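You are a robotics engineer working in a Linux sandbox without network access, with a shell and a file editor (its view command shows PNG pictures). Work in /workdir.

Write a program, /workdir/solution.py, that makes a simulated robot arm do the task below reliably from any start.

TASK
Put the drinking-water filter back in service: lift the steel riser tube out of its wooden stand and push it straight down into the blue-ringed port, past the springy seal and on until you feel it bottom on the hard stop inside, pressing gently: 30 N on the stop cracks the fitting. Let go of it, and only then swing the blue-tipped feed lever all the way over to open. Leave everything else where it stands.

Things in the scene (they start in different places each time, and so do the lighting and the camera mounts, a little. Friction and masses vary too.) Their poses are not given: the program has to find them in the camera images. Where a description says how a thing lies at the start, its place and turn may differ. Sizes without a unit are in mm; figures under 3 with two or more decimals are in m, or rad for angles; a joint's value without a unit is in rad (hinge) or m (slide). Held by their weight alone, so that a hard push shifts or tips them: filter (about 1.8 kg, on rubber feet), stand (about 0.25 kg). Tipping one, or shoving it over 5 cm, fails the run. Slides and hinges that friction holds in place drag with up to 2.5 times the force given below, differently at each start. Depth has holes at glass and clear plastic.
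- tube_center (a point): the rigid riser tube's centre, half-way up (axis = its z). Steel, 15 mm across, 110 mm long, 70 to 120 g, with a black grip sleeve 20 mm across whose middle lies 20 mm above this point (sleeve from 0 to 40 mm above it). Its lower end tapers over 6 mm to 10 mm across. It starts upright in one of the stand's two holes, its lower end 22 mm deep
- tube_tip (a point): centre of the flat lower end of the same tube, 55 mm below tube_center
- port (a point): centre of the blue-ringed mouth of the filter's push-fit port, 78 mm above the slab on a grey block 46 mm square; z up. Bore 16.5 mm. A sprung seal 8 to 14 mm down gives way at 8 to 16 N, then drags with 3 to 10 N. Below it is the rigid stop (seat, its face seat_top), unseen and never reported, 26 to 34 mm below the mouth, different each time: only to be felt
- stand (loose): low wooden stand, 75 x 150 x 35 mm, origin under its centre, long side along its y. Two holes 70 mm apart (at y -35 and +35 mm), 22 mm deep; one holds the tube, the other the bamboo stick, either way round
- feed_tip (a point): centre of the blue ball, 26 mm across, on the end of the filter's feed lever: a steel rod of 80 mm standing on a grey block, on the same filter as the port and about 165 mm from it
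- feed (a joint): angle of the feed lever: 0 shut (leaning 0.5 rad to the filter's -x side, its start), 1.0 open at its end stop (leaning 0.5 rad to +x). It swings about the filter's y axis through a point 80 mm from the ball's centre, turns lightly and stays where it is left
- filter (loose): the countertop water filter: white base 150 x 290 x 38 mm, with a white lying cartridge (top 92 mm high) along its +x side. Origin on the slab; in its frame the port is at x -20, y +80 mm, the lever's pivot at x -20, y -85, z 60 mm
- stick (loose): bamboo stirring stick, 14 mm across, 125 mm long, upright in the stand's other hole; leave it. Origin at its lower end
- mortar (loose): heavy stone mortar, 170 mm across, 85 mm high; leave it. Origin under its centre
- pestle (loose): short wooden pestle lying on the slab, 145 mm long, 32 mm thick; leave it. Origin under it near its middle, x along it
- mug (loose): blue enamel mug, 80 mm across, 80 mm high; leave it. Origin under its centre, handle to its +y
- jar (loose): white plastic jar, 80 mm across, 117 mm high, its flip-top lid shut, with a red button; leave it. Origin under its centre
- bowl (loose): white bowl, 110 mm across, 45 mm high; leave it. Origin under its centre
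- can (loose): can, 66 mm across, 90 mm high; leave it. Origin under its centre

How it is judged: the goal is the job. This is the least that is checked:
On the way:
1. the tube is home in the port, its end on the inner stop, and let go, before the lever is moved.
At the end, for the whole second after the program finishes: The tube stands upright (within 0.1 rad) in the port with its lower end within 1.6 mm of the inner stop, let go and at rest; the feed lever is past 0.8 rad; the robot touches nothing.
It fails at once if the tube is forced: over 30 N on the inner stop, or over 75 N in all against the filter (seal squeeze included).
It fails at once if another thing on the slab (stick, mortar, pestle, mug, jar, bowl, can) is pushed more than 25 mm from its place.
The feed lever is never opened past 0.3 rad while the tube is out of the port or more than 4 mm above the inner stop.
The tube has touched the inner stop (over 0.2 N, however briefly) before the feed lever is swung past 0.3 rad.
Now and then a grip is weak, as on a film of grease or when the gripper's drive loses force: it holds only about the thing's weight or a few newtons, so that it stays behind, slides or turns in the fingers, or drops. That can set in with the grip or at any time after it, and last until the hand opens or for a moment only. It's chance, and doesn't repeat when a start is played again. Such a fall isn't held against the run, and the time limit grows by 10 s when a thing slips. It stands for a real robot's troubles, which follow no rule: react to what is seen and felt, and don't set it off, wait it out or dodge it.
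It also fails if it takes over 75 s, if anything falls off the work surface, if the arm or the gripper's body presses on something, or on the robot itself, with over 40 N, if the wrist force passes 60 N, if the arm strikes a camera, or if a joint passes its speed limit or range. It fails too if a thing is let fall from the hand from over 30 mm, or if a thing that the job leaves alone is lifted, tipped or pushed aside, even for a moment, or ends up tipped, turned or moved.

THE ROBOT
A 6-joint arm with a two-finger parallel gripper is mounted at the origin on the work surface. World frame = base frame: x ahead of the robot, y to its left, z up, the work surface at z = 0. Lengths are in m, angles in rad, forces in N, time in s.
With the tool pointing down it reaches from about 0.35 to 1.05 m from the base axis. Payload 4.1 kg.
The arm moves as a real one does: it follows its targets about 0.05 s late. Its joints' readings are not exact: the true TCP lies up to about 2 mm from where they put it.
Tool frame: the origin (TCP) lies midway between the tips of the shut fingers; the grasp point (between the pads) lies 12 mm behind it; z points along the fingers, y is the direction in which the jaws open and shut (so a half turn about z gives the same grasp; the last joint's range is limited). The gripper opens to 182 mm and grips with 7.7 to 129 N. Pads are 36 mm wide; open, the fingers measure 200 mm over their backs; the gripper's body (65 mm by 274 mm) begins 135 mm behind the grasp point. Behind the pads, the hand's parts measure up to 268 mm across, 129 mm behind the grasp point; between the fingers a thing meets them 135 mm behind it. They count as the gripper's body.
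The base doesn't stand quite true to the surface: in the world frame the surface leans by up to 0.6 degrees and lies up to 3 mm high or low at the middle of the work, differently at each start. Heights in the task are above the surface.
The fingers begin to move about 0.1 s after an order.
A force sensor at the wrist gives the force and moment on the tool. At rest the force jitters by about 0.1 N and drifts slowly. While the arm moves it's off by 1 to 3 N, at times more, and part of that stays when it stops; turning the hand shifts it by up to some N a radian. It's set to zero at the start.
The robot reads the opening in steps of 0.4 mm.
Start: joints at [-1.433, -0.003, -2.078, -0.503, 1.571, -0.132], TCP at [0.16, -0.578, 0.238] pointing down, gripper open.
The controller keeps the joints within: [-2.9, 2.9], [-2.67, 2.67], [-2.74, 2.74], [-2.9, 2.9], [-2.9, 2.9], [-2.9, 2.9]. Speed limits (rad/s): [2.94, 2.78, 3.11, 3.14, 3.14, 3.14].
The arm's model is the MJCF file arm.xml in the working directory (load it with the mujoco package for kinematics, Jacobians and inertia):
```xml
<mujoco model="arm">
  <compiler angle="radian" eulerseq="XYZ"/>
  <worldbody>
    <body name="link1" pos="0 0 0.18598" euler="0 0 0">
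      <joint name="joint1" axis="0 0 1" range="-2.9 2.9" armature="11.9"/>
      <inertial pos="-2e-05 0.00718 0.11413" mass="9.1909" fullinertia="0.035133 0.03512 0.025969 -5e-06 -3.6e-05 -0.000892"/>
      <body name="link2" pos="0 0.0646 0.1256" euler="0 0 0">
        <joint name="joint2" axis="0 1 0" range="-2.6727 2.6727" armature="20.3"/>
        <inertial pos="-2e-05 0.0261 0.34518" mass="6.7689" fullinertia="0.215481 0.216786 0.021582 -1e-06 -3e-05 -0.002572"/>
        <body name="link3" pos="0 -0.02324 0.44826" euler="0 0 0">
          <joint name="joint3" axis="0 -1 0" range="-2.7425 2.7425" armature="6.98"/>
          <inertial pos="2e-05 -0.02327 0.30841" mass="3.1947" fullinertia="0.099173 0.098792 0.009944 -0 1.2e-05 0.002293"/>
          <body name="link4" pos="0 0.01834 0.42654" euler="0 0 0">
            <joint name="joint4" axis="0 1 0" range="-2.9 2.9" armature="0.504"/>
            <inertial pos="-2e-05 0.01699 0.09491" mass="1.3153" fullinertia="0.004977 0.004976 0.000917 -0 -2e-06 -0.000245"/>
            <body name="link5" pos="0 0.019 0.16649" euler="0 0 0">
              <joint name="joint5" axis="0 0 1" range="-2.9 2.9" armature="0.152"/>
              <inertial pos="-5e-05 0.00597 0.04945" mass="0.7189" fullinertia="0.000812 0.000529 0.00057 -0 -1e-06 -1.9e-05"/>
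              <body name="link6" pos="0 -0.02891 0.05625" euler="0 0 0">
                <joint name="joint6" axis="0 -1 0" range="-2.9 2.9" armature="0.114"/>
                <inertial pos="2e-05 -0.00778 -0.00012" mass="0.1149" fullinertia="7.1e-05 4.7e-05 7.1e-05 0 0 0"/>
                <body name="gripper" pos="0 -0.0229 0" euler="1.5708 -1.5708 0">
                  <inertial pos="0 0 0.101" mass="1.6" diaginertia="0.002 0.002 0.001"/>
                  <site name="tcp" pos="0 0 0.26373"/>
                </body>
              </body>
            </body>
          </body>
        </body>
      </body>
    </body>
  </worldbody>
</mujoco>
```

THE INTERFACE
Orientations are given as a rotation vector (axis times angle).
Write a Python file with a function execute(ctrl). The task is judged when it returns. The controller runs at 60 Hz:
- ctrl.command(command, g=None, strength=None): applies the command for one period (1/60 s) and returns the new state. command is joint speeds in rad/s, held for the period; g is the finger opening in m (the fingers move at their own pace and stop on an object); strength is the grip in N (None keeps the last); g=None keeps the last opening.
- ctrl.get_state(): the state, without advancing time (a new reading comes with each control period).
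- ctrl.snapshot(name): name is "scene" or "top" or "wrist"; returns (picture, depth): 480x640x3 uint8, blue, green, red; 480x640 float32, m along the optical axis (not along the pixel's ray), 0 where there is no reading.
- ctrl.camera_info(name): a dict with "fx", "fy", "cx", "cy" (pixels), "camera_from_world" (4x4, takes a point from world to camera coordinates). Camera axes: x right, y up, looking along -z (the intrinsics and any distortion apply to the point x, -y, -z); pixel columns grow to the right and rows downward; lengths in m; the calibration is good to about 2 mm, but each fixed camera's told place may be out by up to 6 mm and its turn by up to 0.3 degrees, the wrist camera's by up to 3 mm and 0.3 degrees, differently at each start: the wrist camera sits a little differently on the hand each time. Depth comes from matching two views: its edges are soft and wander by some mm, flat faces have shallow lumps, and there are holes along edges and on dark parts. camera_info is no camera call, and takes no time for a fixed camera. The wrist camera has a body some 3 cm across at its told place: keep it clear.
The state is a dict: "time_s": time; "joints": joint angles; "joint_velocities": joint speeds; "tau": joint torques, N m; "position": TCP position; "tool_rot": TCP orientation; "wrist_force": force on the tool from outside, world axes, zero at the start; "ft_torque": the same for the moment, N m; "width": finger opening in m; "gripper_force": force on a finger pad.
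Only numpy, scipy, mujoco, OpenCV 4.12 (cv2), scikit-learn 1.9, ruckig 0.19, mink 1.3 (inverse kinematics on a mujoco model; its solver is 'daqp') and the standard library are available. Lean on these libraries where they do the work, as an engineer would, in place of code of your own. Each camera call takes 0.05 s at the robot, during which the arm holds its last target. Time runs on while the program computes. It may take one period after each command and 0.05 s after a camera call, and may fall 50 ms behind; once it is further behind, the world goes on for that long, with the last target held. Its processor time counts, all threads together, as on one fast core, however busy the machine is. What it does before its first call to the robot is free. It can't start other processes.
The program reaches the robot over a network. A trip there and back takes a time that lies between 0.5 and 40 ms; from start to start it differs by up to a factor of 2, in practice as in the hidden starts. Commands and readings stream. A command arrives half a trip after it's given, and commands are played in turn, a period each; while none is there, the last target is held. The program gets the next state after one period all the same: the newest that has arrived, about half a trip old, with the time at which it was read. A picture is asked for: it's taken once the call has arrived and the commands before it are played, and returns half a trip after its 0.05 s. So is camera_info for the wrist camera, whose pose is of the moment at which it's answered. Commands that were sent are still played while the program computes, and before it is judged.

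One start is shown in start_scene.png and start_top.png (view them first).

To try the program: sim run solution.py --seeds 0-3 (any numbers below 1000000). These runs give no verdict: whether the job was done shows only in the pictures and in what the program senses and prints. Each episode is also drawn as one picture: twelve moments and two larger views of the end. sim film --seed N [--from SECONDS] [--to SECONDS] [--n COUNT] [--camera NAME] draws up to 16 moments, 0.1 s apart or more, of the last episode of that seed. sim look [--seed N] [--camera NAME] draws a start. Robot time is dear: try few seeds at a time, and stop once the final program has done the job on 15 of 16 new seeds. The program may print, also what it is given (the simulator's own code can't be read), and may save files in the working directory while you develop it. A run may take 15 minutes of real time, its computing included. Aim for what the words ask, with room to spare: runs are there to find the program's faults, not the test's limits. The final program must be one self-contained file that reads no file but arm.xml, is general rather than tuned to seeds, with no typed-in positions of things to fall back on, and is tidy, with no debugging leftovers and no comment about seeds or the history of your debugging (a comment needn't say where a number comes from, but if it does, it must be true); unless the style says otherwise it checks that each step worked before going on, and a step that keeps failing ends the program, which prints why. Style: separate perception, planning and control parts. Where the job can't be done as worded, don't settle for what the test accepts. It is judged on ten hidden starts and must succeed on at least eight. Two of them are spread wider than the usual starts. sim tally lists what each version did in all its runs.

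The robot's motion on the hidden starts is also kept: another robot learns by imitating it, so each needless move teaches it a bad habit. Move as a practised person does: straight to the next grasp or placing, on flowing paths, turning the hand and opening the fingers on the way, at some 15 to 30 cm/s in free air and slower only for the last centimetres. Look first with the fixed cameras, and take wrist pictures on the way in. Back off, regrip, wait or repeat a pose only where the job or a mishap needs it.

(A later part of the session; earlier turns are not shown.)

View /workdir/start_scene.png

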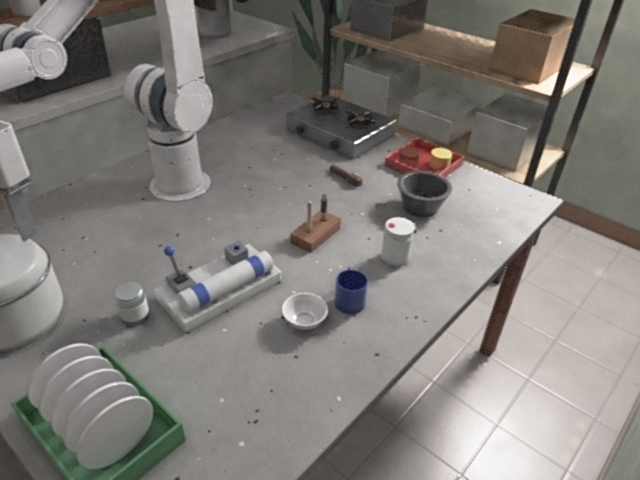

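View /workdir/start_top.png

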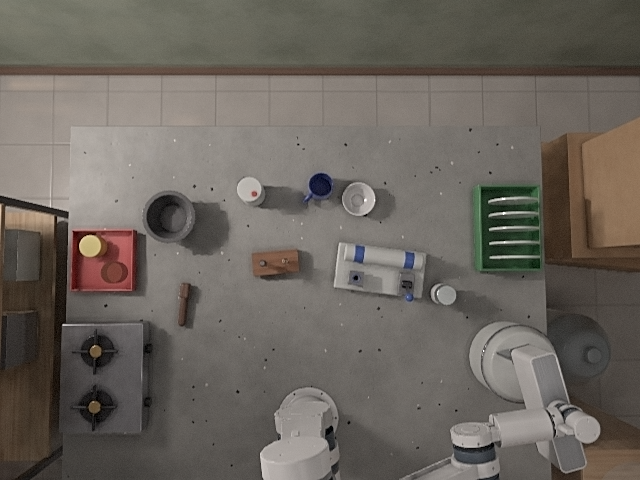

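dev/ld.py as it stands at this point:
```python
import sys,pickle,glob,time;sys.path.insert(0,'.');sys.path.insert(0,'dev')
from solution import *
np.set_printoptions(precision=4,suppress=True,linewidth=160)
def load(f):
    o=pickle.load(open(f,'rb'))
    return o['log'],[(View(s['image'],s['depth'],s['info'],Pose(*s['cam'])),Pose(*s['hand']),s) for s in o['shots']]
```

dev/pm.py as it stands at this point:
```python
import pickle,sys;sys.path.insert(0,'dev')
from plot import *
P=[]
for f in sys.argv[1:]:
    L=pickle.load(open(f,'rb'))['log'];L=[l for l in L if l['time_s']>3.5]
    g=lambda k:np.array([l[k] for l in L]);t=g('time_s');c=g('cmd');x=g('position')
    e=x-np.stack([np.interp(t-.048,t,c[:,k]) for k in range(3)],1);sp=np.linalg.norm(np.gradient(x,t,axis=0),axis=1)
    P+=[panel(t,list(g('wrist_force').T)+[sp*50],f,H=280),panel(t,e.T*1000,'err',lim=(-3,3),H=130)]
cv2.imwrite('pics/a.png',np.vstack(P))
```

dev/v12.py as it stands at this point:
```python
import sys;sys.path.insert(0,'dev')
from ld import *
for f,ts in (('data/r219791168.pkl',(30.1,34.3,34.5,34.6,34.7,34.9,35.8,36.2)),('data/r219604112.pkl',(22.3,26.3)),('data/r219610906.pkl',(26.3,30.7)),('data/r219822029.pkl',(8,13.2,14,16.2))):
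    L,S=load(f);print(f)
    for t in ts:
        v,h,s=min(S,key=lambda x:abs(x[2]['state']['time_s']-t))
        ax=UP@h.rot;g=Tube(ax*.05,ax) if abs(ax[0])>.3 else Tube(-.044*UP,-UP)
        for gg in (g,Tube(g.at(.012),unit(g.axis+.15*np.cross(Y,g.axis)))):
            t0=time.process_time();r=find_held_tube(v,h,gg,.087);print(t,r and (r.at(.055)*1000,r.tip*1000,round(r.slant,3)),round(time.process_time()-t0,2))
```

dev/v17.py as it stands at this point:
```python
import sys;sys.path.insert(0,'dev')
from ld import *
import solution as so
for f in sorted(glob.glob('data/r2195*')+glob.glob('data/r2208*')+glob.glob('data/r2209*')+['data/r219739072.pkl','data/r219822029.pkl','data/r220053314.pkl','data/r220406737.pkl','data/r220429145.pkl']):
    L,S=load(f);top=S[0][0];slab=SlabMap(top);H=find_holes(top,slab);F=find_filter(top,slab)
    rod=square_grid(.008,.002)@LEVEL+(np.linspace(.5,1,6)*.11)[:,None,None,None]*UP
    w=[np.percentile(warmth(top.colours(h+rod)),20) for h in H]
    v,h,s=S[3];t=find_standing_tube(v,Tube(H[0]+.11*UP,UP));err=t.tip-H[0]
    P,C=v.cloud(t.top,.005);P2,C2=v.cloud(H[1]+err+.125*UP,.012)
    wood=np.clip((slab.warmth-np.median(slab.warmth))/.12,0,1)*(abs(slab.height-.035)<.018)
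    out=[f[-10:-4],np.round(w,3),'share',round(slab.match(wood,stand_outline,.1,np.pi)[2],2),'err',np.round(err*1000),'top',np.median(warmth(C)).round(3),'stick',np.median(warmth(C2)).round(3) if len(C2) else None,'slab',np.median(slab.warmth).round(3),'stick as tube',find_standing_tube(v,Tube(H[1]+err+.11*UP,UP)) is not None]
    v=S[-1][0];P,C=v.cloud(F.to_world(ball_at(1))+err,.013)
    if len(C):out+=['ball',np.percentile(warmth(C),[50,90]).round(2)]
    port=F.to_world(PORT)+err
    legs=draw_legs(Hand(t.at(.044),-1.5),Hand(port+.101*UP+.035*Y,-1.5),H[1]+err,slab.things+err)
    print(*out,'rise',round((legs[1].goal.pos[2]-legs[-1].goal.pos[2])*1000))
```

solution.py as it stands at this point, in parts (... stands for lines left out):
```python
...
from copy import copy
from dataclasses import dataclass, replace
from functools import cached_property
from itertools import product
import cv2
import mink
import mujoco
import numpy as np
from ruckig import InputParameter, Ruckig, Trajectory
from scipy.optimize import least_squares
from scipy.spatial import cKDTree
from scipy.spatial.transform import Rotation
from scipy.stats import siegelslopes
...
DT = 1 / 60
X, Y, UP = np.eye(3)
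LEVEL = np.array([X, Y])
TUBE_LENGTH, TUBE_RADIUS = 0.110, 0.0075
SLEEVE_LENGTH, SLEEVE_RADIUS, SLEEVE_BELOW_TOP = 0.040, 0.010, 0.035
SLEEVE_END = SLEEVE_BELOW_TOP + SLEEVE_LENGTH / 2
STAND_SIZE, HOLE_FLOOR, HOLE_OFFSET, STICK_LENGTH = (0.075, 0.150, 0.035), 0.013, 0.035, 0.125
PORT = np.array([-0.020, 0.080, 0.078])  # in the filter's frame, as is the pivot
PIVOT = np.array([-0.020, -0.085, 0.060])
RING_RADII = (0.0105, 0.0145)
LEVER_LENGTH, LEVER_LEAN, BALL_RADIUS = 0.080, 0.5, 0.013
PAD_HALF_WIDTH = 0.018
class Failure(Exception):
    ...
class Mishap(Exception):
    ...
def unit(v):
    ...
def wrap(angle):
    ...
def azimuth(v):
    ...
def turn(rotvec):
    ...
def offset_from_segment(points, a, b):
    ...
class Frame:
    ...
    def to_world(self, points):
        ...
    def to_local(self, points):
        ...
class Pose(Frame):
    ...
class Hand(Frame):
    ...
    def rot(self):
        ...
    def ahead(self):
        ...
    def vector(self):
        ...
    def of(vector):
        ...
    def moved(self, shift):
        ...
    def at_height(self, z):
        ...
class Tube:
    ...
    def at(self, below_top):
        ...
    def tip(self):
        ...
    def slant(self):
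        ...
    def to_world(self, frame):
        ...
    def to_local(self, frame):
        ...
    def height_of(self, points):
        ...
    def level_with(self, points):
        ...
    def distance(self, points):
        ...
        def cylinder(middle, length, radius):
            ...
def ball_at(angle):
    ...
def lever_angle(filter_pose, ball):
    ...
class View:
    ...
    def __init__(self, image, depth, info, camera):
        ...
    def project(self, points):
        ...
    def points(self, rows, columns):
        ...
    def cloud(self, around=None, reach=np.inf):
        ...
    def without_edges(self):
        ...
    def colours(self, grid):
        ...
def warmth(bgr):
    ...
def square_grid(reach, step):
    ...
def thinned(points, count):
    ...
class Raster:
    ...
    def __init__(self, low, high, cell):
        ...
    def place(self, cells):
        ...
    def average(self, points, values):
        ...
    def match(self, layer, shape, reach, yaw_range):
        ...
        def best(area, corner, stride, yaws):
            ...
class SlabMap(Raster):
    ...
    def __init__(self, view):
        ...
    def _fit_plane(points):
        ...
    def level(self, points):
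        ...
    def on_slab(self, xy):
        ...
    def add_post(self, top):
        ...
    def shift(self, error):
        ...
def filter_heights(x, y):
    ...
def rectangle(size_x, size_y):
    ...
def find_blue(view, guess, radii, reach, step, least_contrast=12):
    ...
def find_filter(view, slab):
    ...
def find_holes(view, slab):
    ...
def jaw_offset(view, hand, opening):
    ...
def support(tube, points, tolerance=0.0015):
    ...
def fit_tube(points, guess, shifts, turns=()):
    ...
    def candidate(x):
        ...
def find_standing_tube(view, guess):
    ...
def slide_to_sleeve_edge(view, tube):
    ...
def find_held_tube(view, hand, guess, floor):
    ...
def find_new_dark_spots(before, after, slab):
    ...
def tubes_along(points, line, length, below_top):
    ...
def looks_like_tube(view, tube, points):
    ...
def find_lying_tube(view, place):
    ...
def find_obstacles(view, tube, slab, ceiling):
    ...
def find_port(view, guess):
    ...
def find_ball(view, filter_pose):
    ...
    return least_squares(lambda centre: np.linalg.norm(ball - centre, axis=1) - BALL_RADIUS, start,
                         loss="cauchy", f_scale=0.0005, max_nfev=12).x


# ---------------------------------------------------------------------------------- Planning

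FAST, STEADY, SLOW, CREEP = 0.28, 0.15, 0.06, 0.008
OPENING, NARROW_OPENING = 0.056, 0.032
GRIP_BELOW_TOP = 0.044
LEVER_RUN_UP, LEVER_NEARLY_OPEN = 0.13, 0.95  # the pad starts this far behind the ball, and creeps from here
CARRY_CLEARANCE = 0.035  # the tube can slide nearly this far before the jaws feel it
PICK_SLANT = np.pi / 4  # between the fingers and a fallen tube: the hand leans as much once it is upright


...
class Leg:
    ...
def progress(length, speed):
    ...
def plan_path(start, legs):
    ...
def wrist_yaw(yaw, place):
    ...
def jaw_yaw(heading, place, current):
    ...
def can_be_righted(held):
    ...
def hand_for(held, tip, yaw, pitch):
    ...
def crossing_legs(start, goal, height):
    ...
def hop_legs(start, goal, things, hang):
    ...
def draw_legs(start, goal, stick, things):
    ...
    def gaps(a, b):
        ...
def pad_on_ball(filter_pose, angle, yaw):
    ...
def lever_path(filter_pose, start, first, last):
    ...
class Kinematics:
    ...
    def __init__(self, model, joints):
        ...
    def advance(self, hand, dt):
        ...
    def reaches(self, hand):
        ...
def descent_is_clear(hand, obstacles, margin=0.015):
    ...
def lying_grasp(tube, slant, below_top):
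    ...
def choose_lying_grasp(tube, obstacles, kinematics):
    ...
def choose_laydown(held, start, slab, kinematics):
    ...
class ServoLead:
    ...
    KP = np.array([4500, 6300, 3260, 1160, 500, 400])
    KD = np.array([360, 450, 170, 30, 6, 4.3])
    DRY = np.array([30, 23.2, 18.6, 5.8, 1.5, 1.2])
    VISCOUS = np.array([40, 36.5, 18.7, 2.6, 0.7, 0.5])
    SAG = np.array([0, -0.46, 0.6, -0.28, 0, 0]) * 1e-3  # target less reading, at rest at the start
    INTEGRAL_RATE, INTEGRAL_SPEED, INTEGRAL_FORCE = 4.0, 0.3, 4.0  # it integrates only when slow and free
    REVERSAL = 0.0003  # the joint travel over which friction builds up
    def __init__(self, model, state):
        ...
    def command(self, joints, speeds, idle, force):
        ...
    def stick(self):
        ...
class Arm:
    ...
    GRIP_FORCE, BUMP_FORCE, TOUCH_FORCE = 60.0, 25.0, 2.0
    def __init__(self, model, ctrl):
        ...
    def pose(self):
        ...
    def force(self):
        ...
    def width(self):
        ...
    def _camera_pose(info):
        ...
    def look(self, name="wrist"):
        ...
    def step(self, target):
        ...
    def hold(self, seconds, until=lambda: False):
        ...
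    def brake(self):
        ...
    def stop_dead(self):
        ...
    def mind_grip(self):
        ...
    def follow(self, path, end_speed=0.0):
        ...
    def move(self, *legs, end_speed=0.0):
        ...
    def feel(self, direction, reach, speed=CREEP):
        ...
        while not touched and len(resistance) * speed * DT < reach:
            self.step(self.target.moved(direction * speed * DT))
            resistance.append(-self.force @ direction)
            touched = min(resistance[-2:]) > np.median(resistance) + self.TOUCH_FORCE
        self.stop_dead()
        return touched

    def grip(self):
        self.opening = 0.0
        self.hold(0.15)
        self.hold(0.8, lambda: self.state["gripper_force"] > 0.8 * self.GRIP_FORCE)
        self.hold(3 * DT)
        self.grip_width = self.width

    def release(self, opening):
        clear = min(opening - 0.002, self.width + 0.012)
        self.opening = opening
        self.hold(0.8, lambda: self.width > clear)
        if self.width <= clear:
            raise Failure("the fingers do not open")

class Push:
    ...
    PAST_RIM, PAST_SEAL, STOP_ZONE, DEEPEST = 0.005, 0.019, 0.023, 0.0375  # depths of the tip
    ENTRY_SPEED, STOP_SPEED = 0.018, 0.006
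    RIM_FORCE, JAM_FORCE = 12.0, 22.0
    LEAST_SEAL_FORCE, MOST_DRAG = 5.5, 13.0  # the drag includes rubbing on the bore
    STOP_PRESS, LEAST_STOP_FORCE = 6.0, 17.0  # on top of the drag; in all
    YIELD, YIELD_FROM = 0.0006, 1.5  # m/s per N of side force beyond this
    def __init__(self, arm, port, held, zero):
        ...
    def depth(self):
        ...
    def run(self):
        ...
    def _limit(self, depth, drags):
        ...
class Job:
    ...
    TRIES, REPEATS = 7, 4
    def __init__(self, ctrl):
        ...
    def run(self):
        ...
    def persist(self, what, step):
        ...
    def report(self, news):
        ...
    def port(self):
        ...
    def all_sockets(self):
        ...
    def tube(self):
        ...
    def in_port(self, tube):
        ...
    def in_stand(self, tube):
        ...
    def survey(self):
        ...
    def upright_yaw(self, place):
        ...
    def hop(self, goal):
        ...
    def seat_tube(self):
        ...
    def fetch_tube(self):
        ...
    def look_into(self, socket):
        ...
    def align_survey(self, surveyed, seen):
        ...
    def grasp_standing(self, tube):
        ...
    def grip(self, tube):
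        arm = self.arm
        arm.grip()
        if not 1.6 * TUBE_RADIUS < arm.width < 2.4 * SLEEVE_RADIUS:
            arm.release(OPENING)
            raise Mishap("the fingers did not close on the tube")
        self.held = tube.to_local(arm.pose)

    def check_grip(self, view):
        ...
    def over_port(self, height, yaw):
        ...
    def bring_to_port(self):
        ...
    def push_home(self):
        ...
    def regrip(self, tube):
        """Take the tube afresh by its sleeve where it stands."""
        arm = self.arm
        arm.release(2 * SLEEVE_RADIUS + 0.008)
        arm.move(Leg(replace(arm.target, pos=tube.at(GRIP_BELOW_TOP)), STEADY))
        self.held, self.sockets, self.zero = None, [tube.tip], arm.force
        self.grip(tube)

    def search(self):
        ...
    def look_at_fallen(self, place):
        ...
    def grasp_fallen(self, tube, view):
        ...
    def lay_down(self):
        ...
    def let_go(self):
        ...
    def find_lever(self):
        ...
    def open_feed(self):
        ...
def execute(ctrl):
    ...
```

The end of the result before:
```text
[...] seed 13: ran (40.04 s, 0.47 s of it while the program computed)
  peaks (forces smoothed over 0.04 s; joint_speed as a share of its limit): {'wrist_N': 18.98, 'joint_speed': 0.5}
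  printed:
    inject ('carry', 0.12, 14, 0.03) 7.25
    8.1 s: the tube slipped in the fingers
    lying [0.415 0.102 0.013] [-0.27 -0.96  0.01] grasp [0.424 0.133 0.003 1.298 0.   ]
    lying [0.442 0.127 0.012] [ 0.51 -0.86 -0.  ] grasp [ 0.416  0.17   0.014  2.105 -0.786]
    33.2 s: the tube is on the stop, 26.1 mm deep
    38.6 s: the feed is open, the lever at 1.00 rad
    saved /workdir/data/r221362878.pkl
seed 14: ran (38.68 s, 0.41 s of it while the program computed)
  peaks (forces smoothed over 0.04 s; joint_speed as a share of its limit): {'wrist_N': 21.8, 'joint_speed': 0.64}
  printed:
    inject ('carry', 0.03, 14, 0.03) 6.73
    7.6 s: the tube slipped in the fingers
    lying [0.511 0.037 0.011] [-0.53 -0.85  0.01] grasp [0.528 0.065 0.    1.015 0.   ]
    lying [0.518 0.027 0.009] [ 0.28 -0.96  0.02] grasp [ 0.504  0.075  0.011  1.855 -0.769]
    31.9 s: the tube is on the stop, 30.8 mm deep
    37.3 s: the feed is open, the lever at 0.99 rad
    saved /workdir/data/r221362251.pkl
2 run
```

```bash
cd /workdir; python - <<'E'
exec(open('dev/ed.py').read())
rep('''    def grip(self):
        self.opening = 0.0
        self.hold(0.15)
        self.hold(0.8, lambda: self.state["gripper_force"] > 0.8 * self.GRIP_FORCE)
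        self.hold(3 * DT)
        self.grip_width = self.width
''','''    def grip(self):
        """Close until the pads touch, and tell whether they press as hard as ordered."""
        self.opening = 0.0
        self.hold(0.15)
        self.hold(0.5, lambda: self.state["gripper_force"] > 5)
        self.hold(4 * DT)
        self.grip_width = self.width
        return self.state["gripper_force"] > 0.75 * self.GRIP_FORCE
''')
rep('''        arm.grip()
        if not 1.6''','''        if not arm.grip() and arm.width > TUBE_RADIUS:
            self.report("the grip feels weak")
            arm.release(AJAR)
            arm.grip()
        if not 1.6''')
rep("arm.release(2 * SLEEVE_RADIUS + 0.008)","arm.release(AJAR)")
rep("OPENING, NARROW_OPENING = 0.056, 0.032","OPENING, NARROW_OPENING, AJAR = 0.056, 0.032, 0.028")
save()
E
python - <<'E'
import ast,re
s=open('/workdir/solution.py').read();t=ast.parse(s)
names=[n.name for n in ast.walk(t) if isinstance(n,(ast.FunctionDef,ast.ClassDef))]+[n.id for n in ast.walk(t) if isinstance(n,ast.Name) and isinstance(n.ctx,ast.Store) and n.id.isupper()]+[a.name for n in ast.walk(t) if isinstance(n,(ast.Import,ast.ImportFrom)) for a in n.names]
print('unused:',[n for n in set(names) if len(re.findall(r'\b'+n+r'\b',s))<2]); print(re.findall(r'.*print.*',s))
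E
md5sum solution.py; sim run solution.py --seeds 1000-1007
```

```text
unused: ['execute', 'numpy']
['        print(f"{self.arm.state[\'time_s\']:.1f} s: {news}")', '        print(f"Stopped: {reason}")']
9d26c31142bccfe87ce78fa256816070  solution.py
seed 1000: ran (17.17 s, 0.12 s of it while the program computed)
  peaks (forces smoothed over 0.04 s; joint_speed as a share of its limit): {'wrist_N': 19.78, 'joint_speed': 0.26}
  printed:
    11.6 s: the tube is on the stop, 30.7 mm deep
    15.9 s: the feed is open, the lever at 1.00 rad
seed 1001: ran (18.04 s, 0.14 s of it while the program computed)
  peaks (forces smoothed over 0.04 s; joint_speed as a share of its limit): {'wrist_N': 19.66, 'joint_speed': 0.24}
  printed:
    12.5 s: the tube is on the stop, 33.3 mm deep
    16.7 s: the feed is open, the lever at 1.00 rad
seed 1002: ran (16.95 s, 0.12 s of it while the program computed)
  peaks (forces smoothed over 0.04 s; joint_speed as a share of its limit): {'wrist_N': 20.17, 'joint_speed': 0.26}
  printed:
    11.3 s: the tube is on the stop, 32.5 mm deep
    15.7 s: the feed is open, the lever at 1.00 rad
seed 1003: ran (18.32 s, 0.14 s of it while the program computed)
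  peaks (forces smoothed over 0.04 s; joint_speed as a share of its limit): {'wrist_N': 18.69, 'joint_speed': 0.24}
  printed:
    12.8 s: the tube is on the stop, 31.6 mm deep
    17.0 s: the feed is open, the lever at 1.00 rad
seed 1004: ran (17.11 s, 0.14 s of it while the program computed)
  peaks (forces smoothed over 0.04 s; joint_speed as a share of its limit): {'wrist_N': 21.08, 'joint_speed': 0.24}
  printed:
    11.6 s: the tube is on the stop, 32.1 mm deep
    15.8 s: the feed is open, the lever at 1.00 rad
seed 1005: ran (17.6 s, 0.14 s of it while the program computed)
  peaks (forces smoothed over 0.04 s; joint_speed as a share of its limit): {'wrist_N': 20.93, 'joint_speed': 0.23}
  printed:
    12.0 s: the tube is on the stop, 27.8 mm deep
    16.3 s: the feed is open, the lever at 1.00 rad
seed 1006: ran (19.5 s, 0.12 s of it while the program computed)
  peaks (forces smoothed over 0.04 s; joint_speed as a share of its limit): {'wrist_N': 22.24, 'joint_speed': 0.26}
  printed:
    13.1 s: the fingers slid down the tube with it 32 mm deep
    13.9 s: the tube is on the stop, 33.5 mm deep
    18.2 s: the feed is open, the lever at 1.00 rad
seed 1007: ran (16.77 s, 0.12 s of it while the program computed)
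  peaks (forces smoothed over 0.04 s; joint_speed as a share of its limit): {'wrist_N': 20.25, 'joint_speed': 0.27}
  printed:
    11.2 s: the tube is on the stop, 27.5 mm deep
    15.5 s: the feed is open, the lever at 1.00 rad
seed 1000 drawn, picture: /workdir/pics/film_49_1000.png
seed 1001 drawn, picture: /workdir/pics/film_49_1001.png
seed 1002 drawn, picture: /workdir/pics/film_49_1002.png
seed 1003 drawn, picture: /workdir/pics/film_49_1003.png
seed 1004 drawn, picture: /workdir/pics/film_49_1004.png
seed 1005 drawn, picture: /workdir/pics/film_49_1005.png
seed 1006 drawn, picture: /workdir/pics/film_49_1006.png
seed 1007 drawn, picture: /workdir/pics/film_49_1007.png
8 run
```

```bash
cd /workdir; sim run solution.py --seeds 1008-1015; md5sum solution.py
```

View /workdir/pics/film_49_1006.png

```text
seed 1008: ran (17.35 s, 0.15 s of it while the program computed)
  peaks (forces smoothed over 0.04 s; joint_speed as a share of its limit): {'wrist_N': 19.1, 'joint_speed': 0.23}
  printed:
    11.8 s: the tube is on the stop, 29.3 mm deep
    16.1 s: the feed is open, the lever at 0.99 rad
seed 1009: ran (17.04 s, 0.13 s of it while the program computed)
  peaks (forces smoothed over 0.04 s; joint_speed as a share of its limit): {'wrist_N': 20.96, 'joint_speed': 0.25}
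  printed:
    11.5 s: the tube is on the stop, 30.9 mm deep
    15.7 s: the feed is open, the lever at 1.00 rad
seed 1010: ran (16.1 s, 0.16 s of it while the program computed)
  peaks (forces smoothed over 0.04 s; joint_speed as a share of its limit): {'wrist_N': 21.24, 'joint_speed': 0.23}
  printed:
    10.6 s: the tube is on the stop, 26.9 mm deep
    14.8 s: the feed is open, the lever at 1.00 rad
seed 1011: ran (16.42 s, 0.15 s of it while the program computed)
  peaks (forces smoothed over 0.04 s; joint_speed as a share of its limit): {'wrist_N': 20.61, 'joint_speed': 0.27}
  printed:
    10.9 s: the tube is on the stop, 27.5 mm deep
    15.1 s: the feed is open, the lever at 1.00 rad
seed 1012: ran (16.39 s, 0.09 s of it while the program computed)
  peaks (forces smoothed over 0.04 s; joint_speed as a share of its limit): {'wrist_N': 19.49, 'joint_speed': 0.25}
  printed:
    10.9 s: the tube is on the stop, 29.7 mm deep
    15.1 s: the feed is open, the lever at 1.00 rad
seed 1013: ran (17.02 s, 0.11 s of it while the program computed)
  peaks (forces smoothed over 0.04 s; joint_speed as a share of its limit): {'wrist_N': 19.46, 'joint_speed': 0.22}
  printed:
    11.5 s: the tube is on the stop, 30.5 mm deep
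    15.7 s: the feed is open, the lever at 1.00 rad
seed 1014: ran (17.33 s, 0.1 s of it while the program computed)
  peaks (forces smoothed over 0.04 s; joint_speed as a share of its limit): {'wrist_N': 20.97, 'joint_speed': 0.28}
  printed:
    11.8 s: the tube is on the stop, 34.6 mm deep
    16.0 s: the feed is open, the lever at 1.00 rad
seed 1015: ran (17.11 s, 0.08 s of it while the program computed)
  peaks (forces smoothed over 0.04 s; joint_speed as a share of its limit): {'wrist_N': 19.12, 'joint_speed': 0.27}
  printed:
    11.5 s: the tube is on the stop, 28.0 mm deep
    15.8 s: the feed is open, the lever at 1.00 rad
seed 1008 drawn, picture: /workdir/pics/film_57_1008.png
seed 1009 drawn, picture: /workdir/pics/film_57_1009.png
seed 1010 drawn, picture: /workdir/pics/film_57_1010.png
seed 1011 drawn, picture: /workdir/pics/film_57_1011.png
seed 1012 drawn, picture: /workdir/pics/film_57_1012.png
seed 1013 drawn, picture: /workdir/pics/film_57_1013.png
seed 1014 drawn, picture: /workdir/pics/film_57_1014.png
seed 1015 drawn, picture: /workdir/pics/film_57_1015.png
8 run
9d26c31142bccfe87ce78fa256816070  solution.py
```

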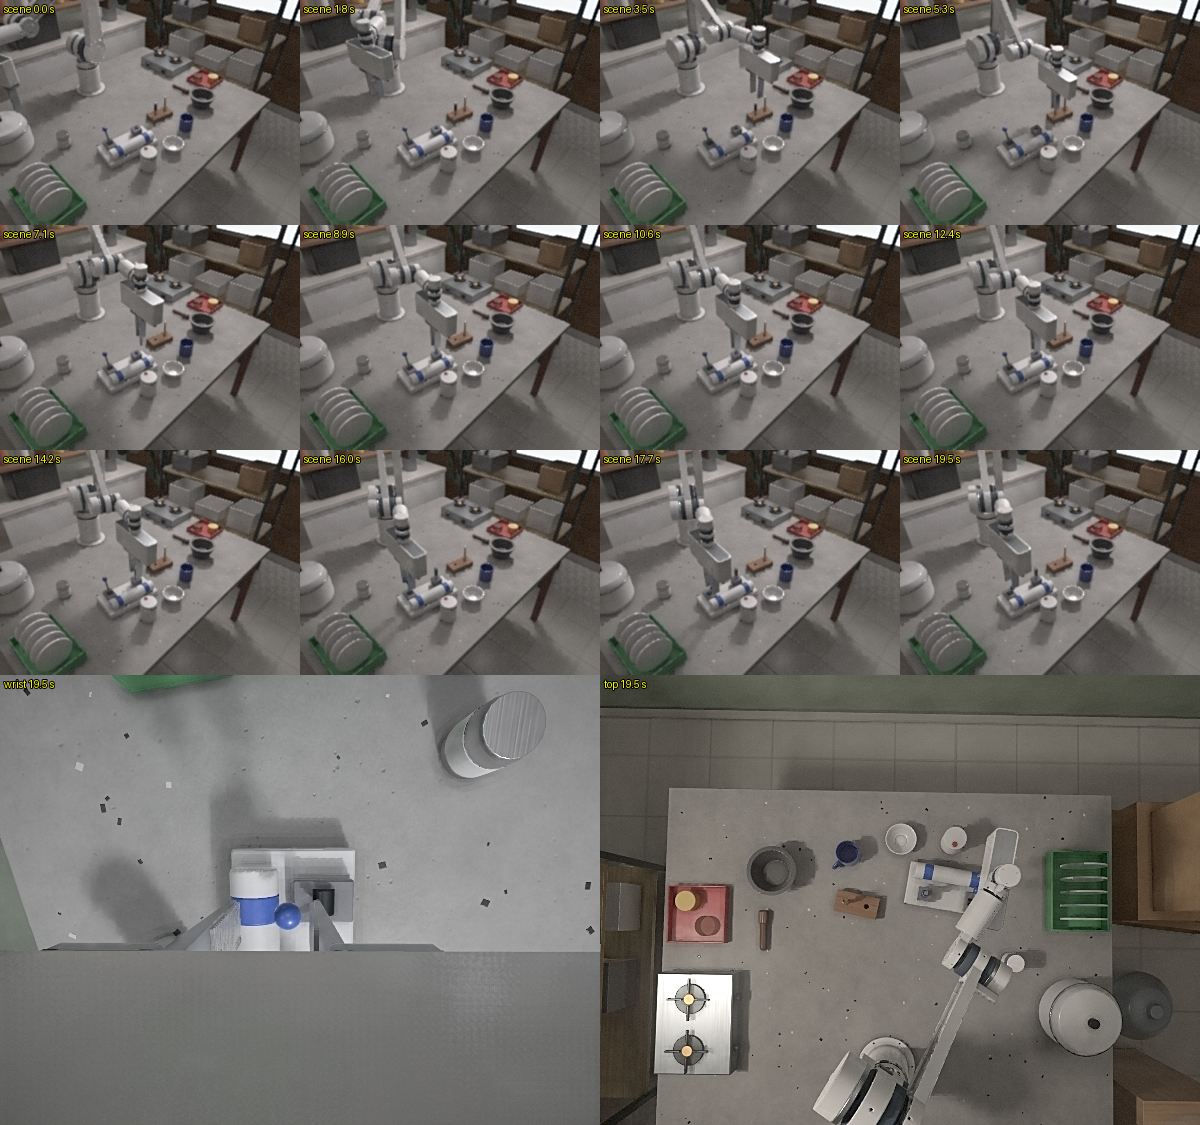

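```bash
cd /workdir; cat > dev/v18.py <<'E'
import sys;sys.path.insert(0,'dev')
from ld import *
fs=sorted(glob.glob('pics/film_49_*')+glob.glob('pics/film_57_*'),key=lambda f:f[-8:]);ims=[]
for f in fs:
    im=cv2.imread(f);a=cv2.resize(im[810:1010,740:1060],(416,260),interpolation=cv2.INTER_CUBIC)
    b=np.hstack([cv2.resize(im[y+75:y+185,x+60:x+220],(208,143),interpolation=cv2.INTER_CUBIC) for y,x in((0,0),(450,900))])
    cv2.putText(a,f[-8:-4],(3,16),0,.6,(0,255,255));ims.append(np.vstack([a,b]))
cv2.imwrite('pics/a.png',np.vstack([np.hstack(ims[i:i+4]) for i in range(0,16,4)]))
# sleeve's lower edge above the mouth, in last pictures that happen to show the released tube
for f,rep in (('data/r219604112.pkl',29.6),('data/r219610906.pkl',32.4),('data/r221051704.pkl',31.9),('data/r221301190.pkl',29.2),('data/r221362878.pkl',26.1),('data/r221362251.pkl',30.8),('data/r220406737.pkl',30.9)):
    L,S=load(f);v,h,s=S[-1];slab=SlabMap(S[0][0]);F=find_filter(S[0][0],slab);ball=find_ball(v,F)
    port=F.to_world(PORT)+ball-F.to_world(ball_at(1));P=v.cloud(port,.03)[0];r=np.linalg.norm((P-port)[:,:2],axis=1);port[2]=np.median(P[(r>.012)&(r<.019),2])
    t=slide_to_sleeve_edge(v,Tube(port+.08*UP,UP));pts=v.cloud(port+.04*UP,.05)[0];pts=pts[pts[:,2]>port[2]+.005]
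    for _ in range(2):
        t=t and fit_tube(pts,t,LEVEL);t=t and slide_to_sleeve_edge(v,t)
    print(f,'at the stop',rep,'after release',t and round((port-t.tip)[2]*1000,1))
E
python dev/v18.py; sim tally | tail -30
```

View /workdir/pics/a.png

```text
data/r219604112.pkl at the stop 29.6 after release None
data/r219610906.pkl at the stop 32.4 after release None
data/r221051704.pkl at the stop 31.9 after release None
data/r221301190.pkl at the stop 29.2 after release None
data/r221362878.pkl at the stop 26.1 after release None
data/r221362251.pkl at the stop 30.8 after release None
data/r220406737.pkl at the stop 30.9 after release None
versions 1-6: 19 runs
version 7, dev/run.py: 1 runs, on seeds 7; peak wrist force 21 N, highest fall 88 mm, largest shift of a thing to be left alone 0 mm
version 8, dev/run.py: 1 runs, on seeds 8; peak wrist force 20 N, highest fall 0 mm, largest shift of a thing to be left alone 0 mm
version 9, dev/run.py: 1 runs, on seeds 9; peak wrist force 33 N, highest fall 93 mm, largest shift of a thing to be left alone 0 mm
version 10, dev/run.py: 2 runs, on seeds 10-11; peak wrist force 4 N, highest fall 74 mm, largest shift of a thing to be left alone 1 mm
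version 11, dev/run.py: 1 runs, on seeds 9; peak wrist force 21 N, highest fall 94 mm, largest shift of a thing to be left alone 0 mm
version 12, dev/run.py: 2 runs, on seeds 10-11; peak wrist force 38 N, highest fall 83 mm, largest shift of a thing to be left alone 17 mm
version 13, dev/run.py: 8 runs, on seeds 20-27; peak wrist force 22 N, highest fall 0 mm, largest shift of a thing to be left alone 1 mm
version 14, dev/run.py: 2 runs, on seeds 10-11; peak wrist force 20 N, highest fall 54 mm, largest shift of a thing to be left alone 1 mm
version 15, dev/run.py: 1 runs, on seeds 12; peak wrist force 22 N, highest fall 0 mm, largest shift of a thing to be left alone 1 mm
version 16, dev/run.py: 1 runs, on seeds 11; peak wrist force 21 N, highest fall 46 mm, largest shift of a thing to be left alone 1 mm
version 17, dev/run.py: 2 runs, on seeds 13-14; peak wrist force 22 N, highest fall 147 mm, largest shift of a thing to be left alone 0 mm
version 18, solution.py as it stands: 16 runs, on seeds 1000-1015; peak wrist force 22 N, highest fall 0 mm, largest shift of a thing to be left alone 1 mm
```

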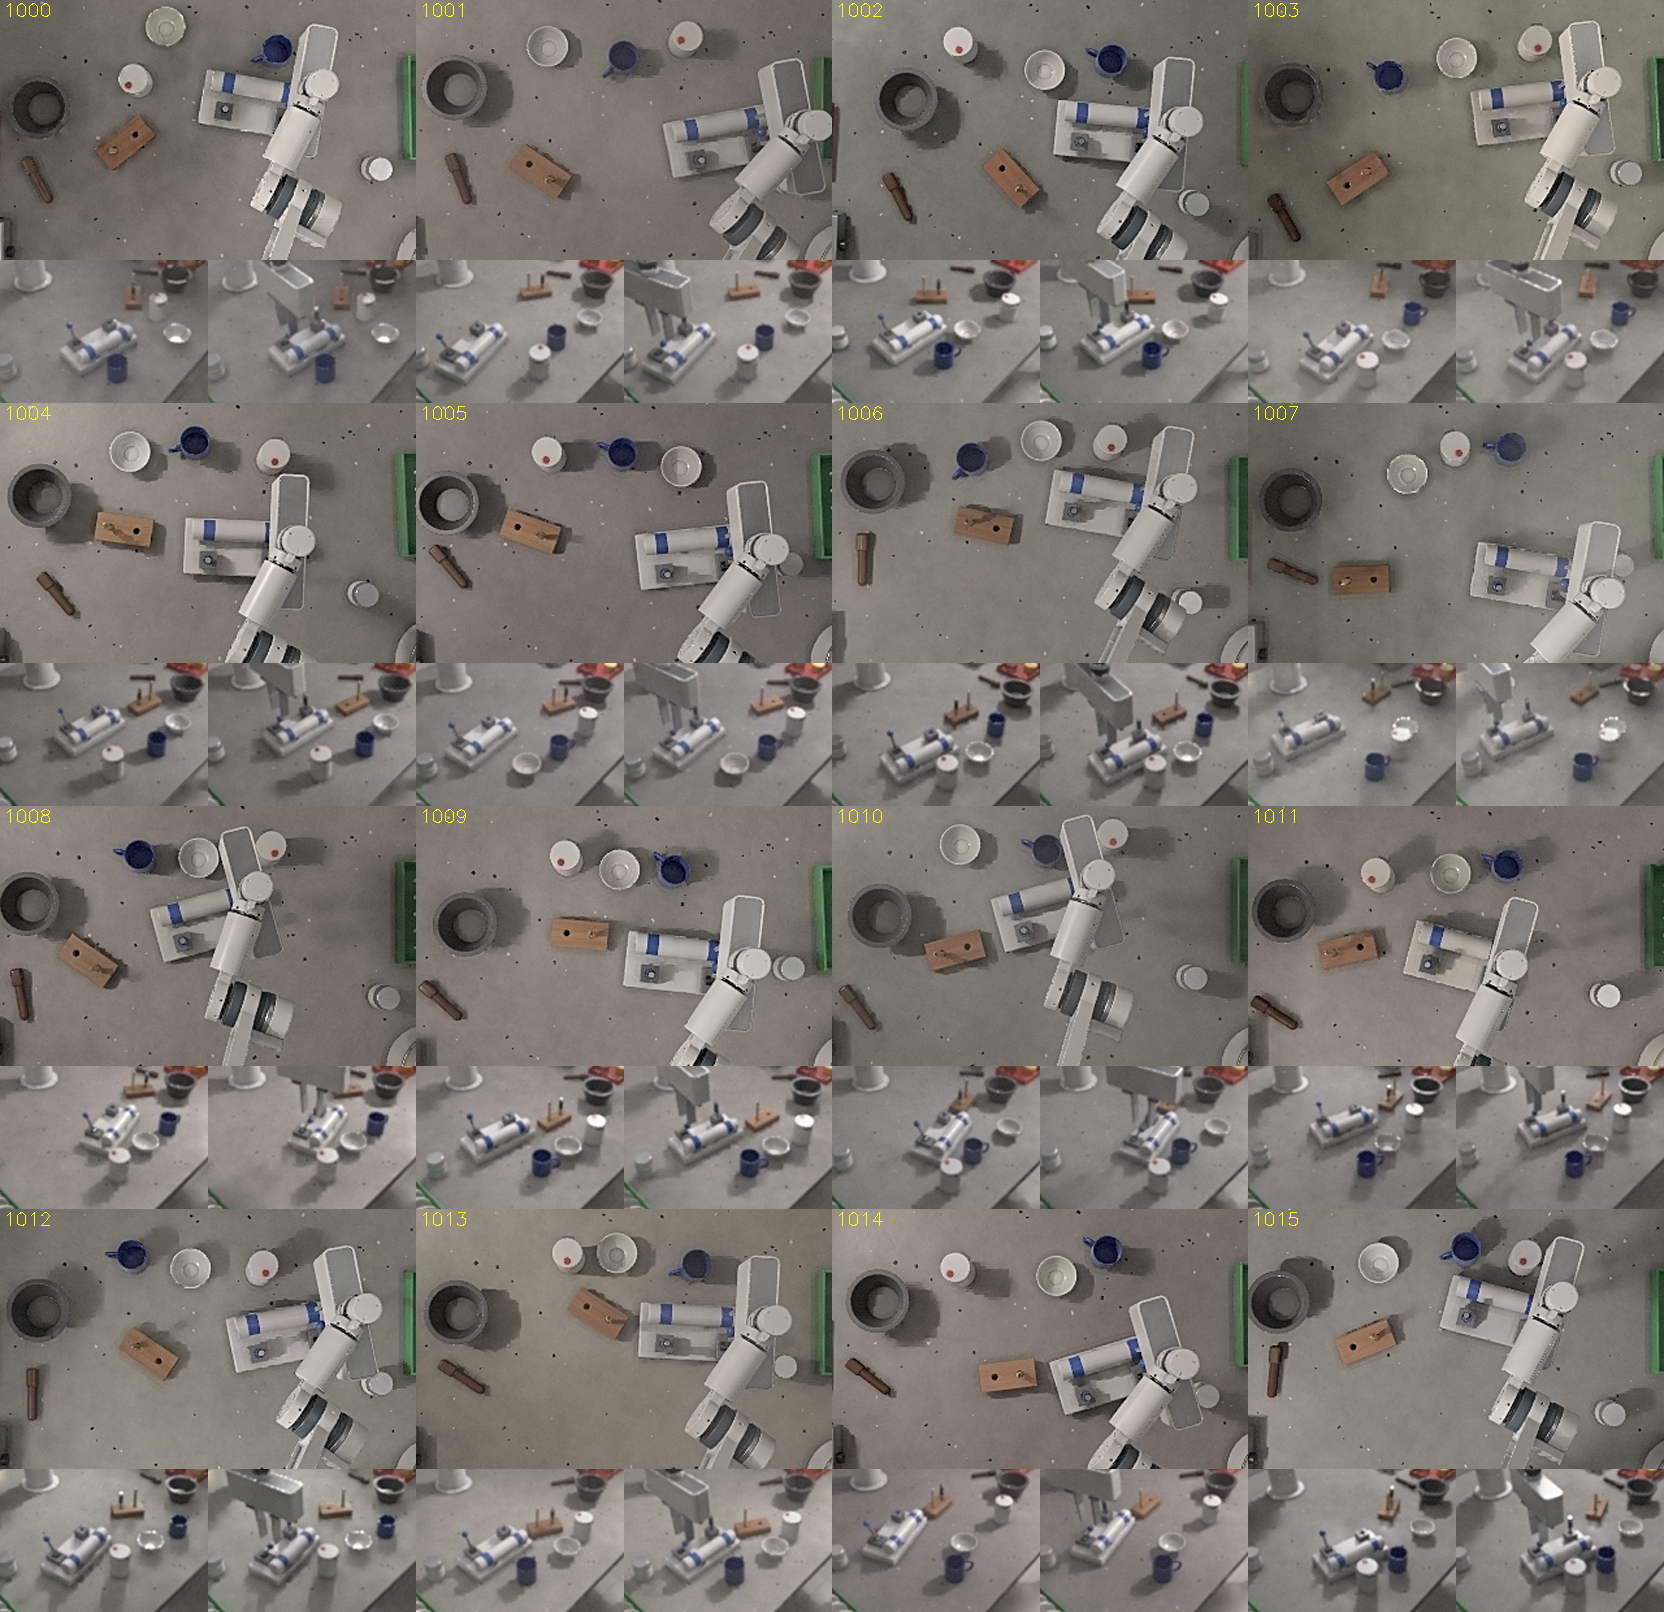

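```bash
cd /workdir && md5sum solution.py && python -m py_compile solution.py && wc -l solution.py && sim tally | tail -40
```

```text
9d26c31142bccfe87ce78fa256816070  solution.py
1226 solution.py
versions 1-6: 19 runs
version 7, dev/run.py: 1 runs, on seeds 7; peak wrist force 21 N, highest fall 88 mm, largest shift of a thing to be left alone 0 mm
version 8, dev/run.py: 1 runs, on seeds 8; peak wrist force 20 N, highest fall 0 mm, largest shift of a thing to be left alone 0 mm
version 9, dev/run.py: 1 runs, on seeds 9; peak wrist force 33 N, highest fall 93 mm, largest shift of a thing to be left alone 0 mm
version 10, dev/run.py: 2 runs, on seeds 10-11; peak wrist force 4 N, highest fall 74 mm, largest shift of a thing to be left alone 1 mm
version 11, dev/run.py: 1 runs, on seeds 9; peak wrist force 21 N, highest fall 94 mm, largest shift of a thing to be left alone 0 mm
version 12, dev/run.py: 2 runs, on seeds 10-11; peak wrist force 38 N, highest fall 83 mm, largest shift of a thing to be left alone 17 mm
version 13, dev/run.py: 8 runs, on seeds 20-27; peak wrist force 22 N, highest fall 0 mm, largest shift of a thing to be left alone 1 mm
version 14, dev/run.py: 2 runs, on seeds 10-11; peak wrist force 20 N, highest fall 54 mm, largest shift of a thing to be left alone 1 mm
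version 15, dev/run.py: 1 runs, on seeds 12; peak wrist force 22 N, highest fall 0 mm, largest shift of a thing to be left alone 1 mm
version 16, dev/run.py: 1 runs, on seeds 11; peak wrist force 21 N, highest fall 46 mm, largest shift of a thing to be left alone 1 mm
version 17, dev/run.py: 2 runs, on seeds 13-14; peak wrist force 22 N, highest fall 147 mm, largest shift of a thing to be left alone 0 mm
version 18, solution.py as it stands: 16 runs, on seeds 1000-1015; peak wrist force 22 N, highest fall 0 mm, largest shift of a thing to be left alone 1 mm
```

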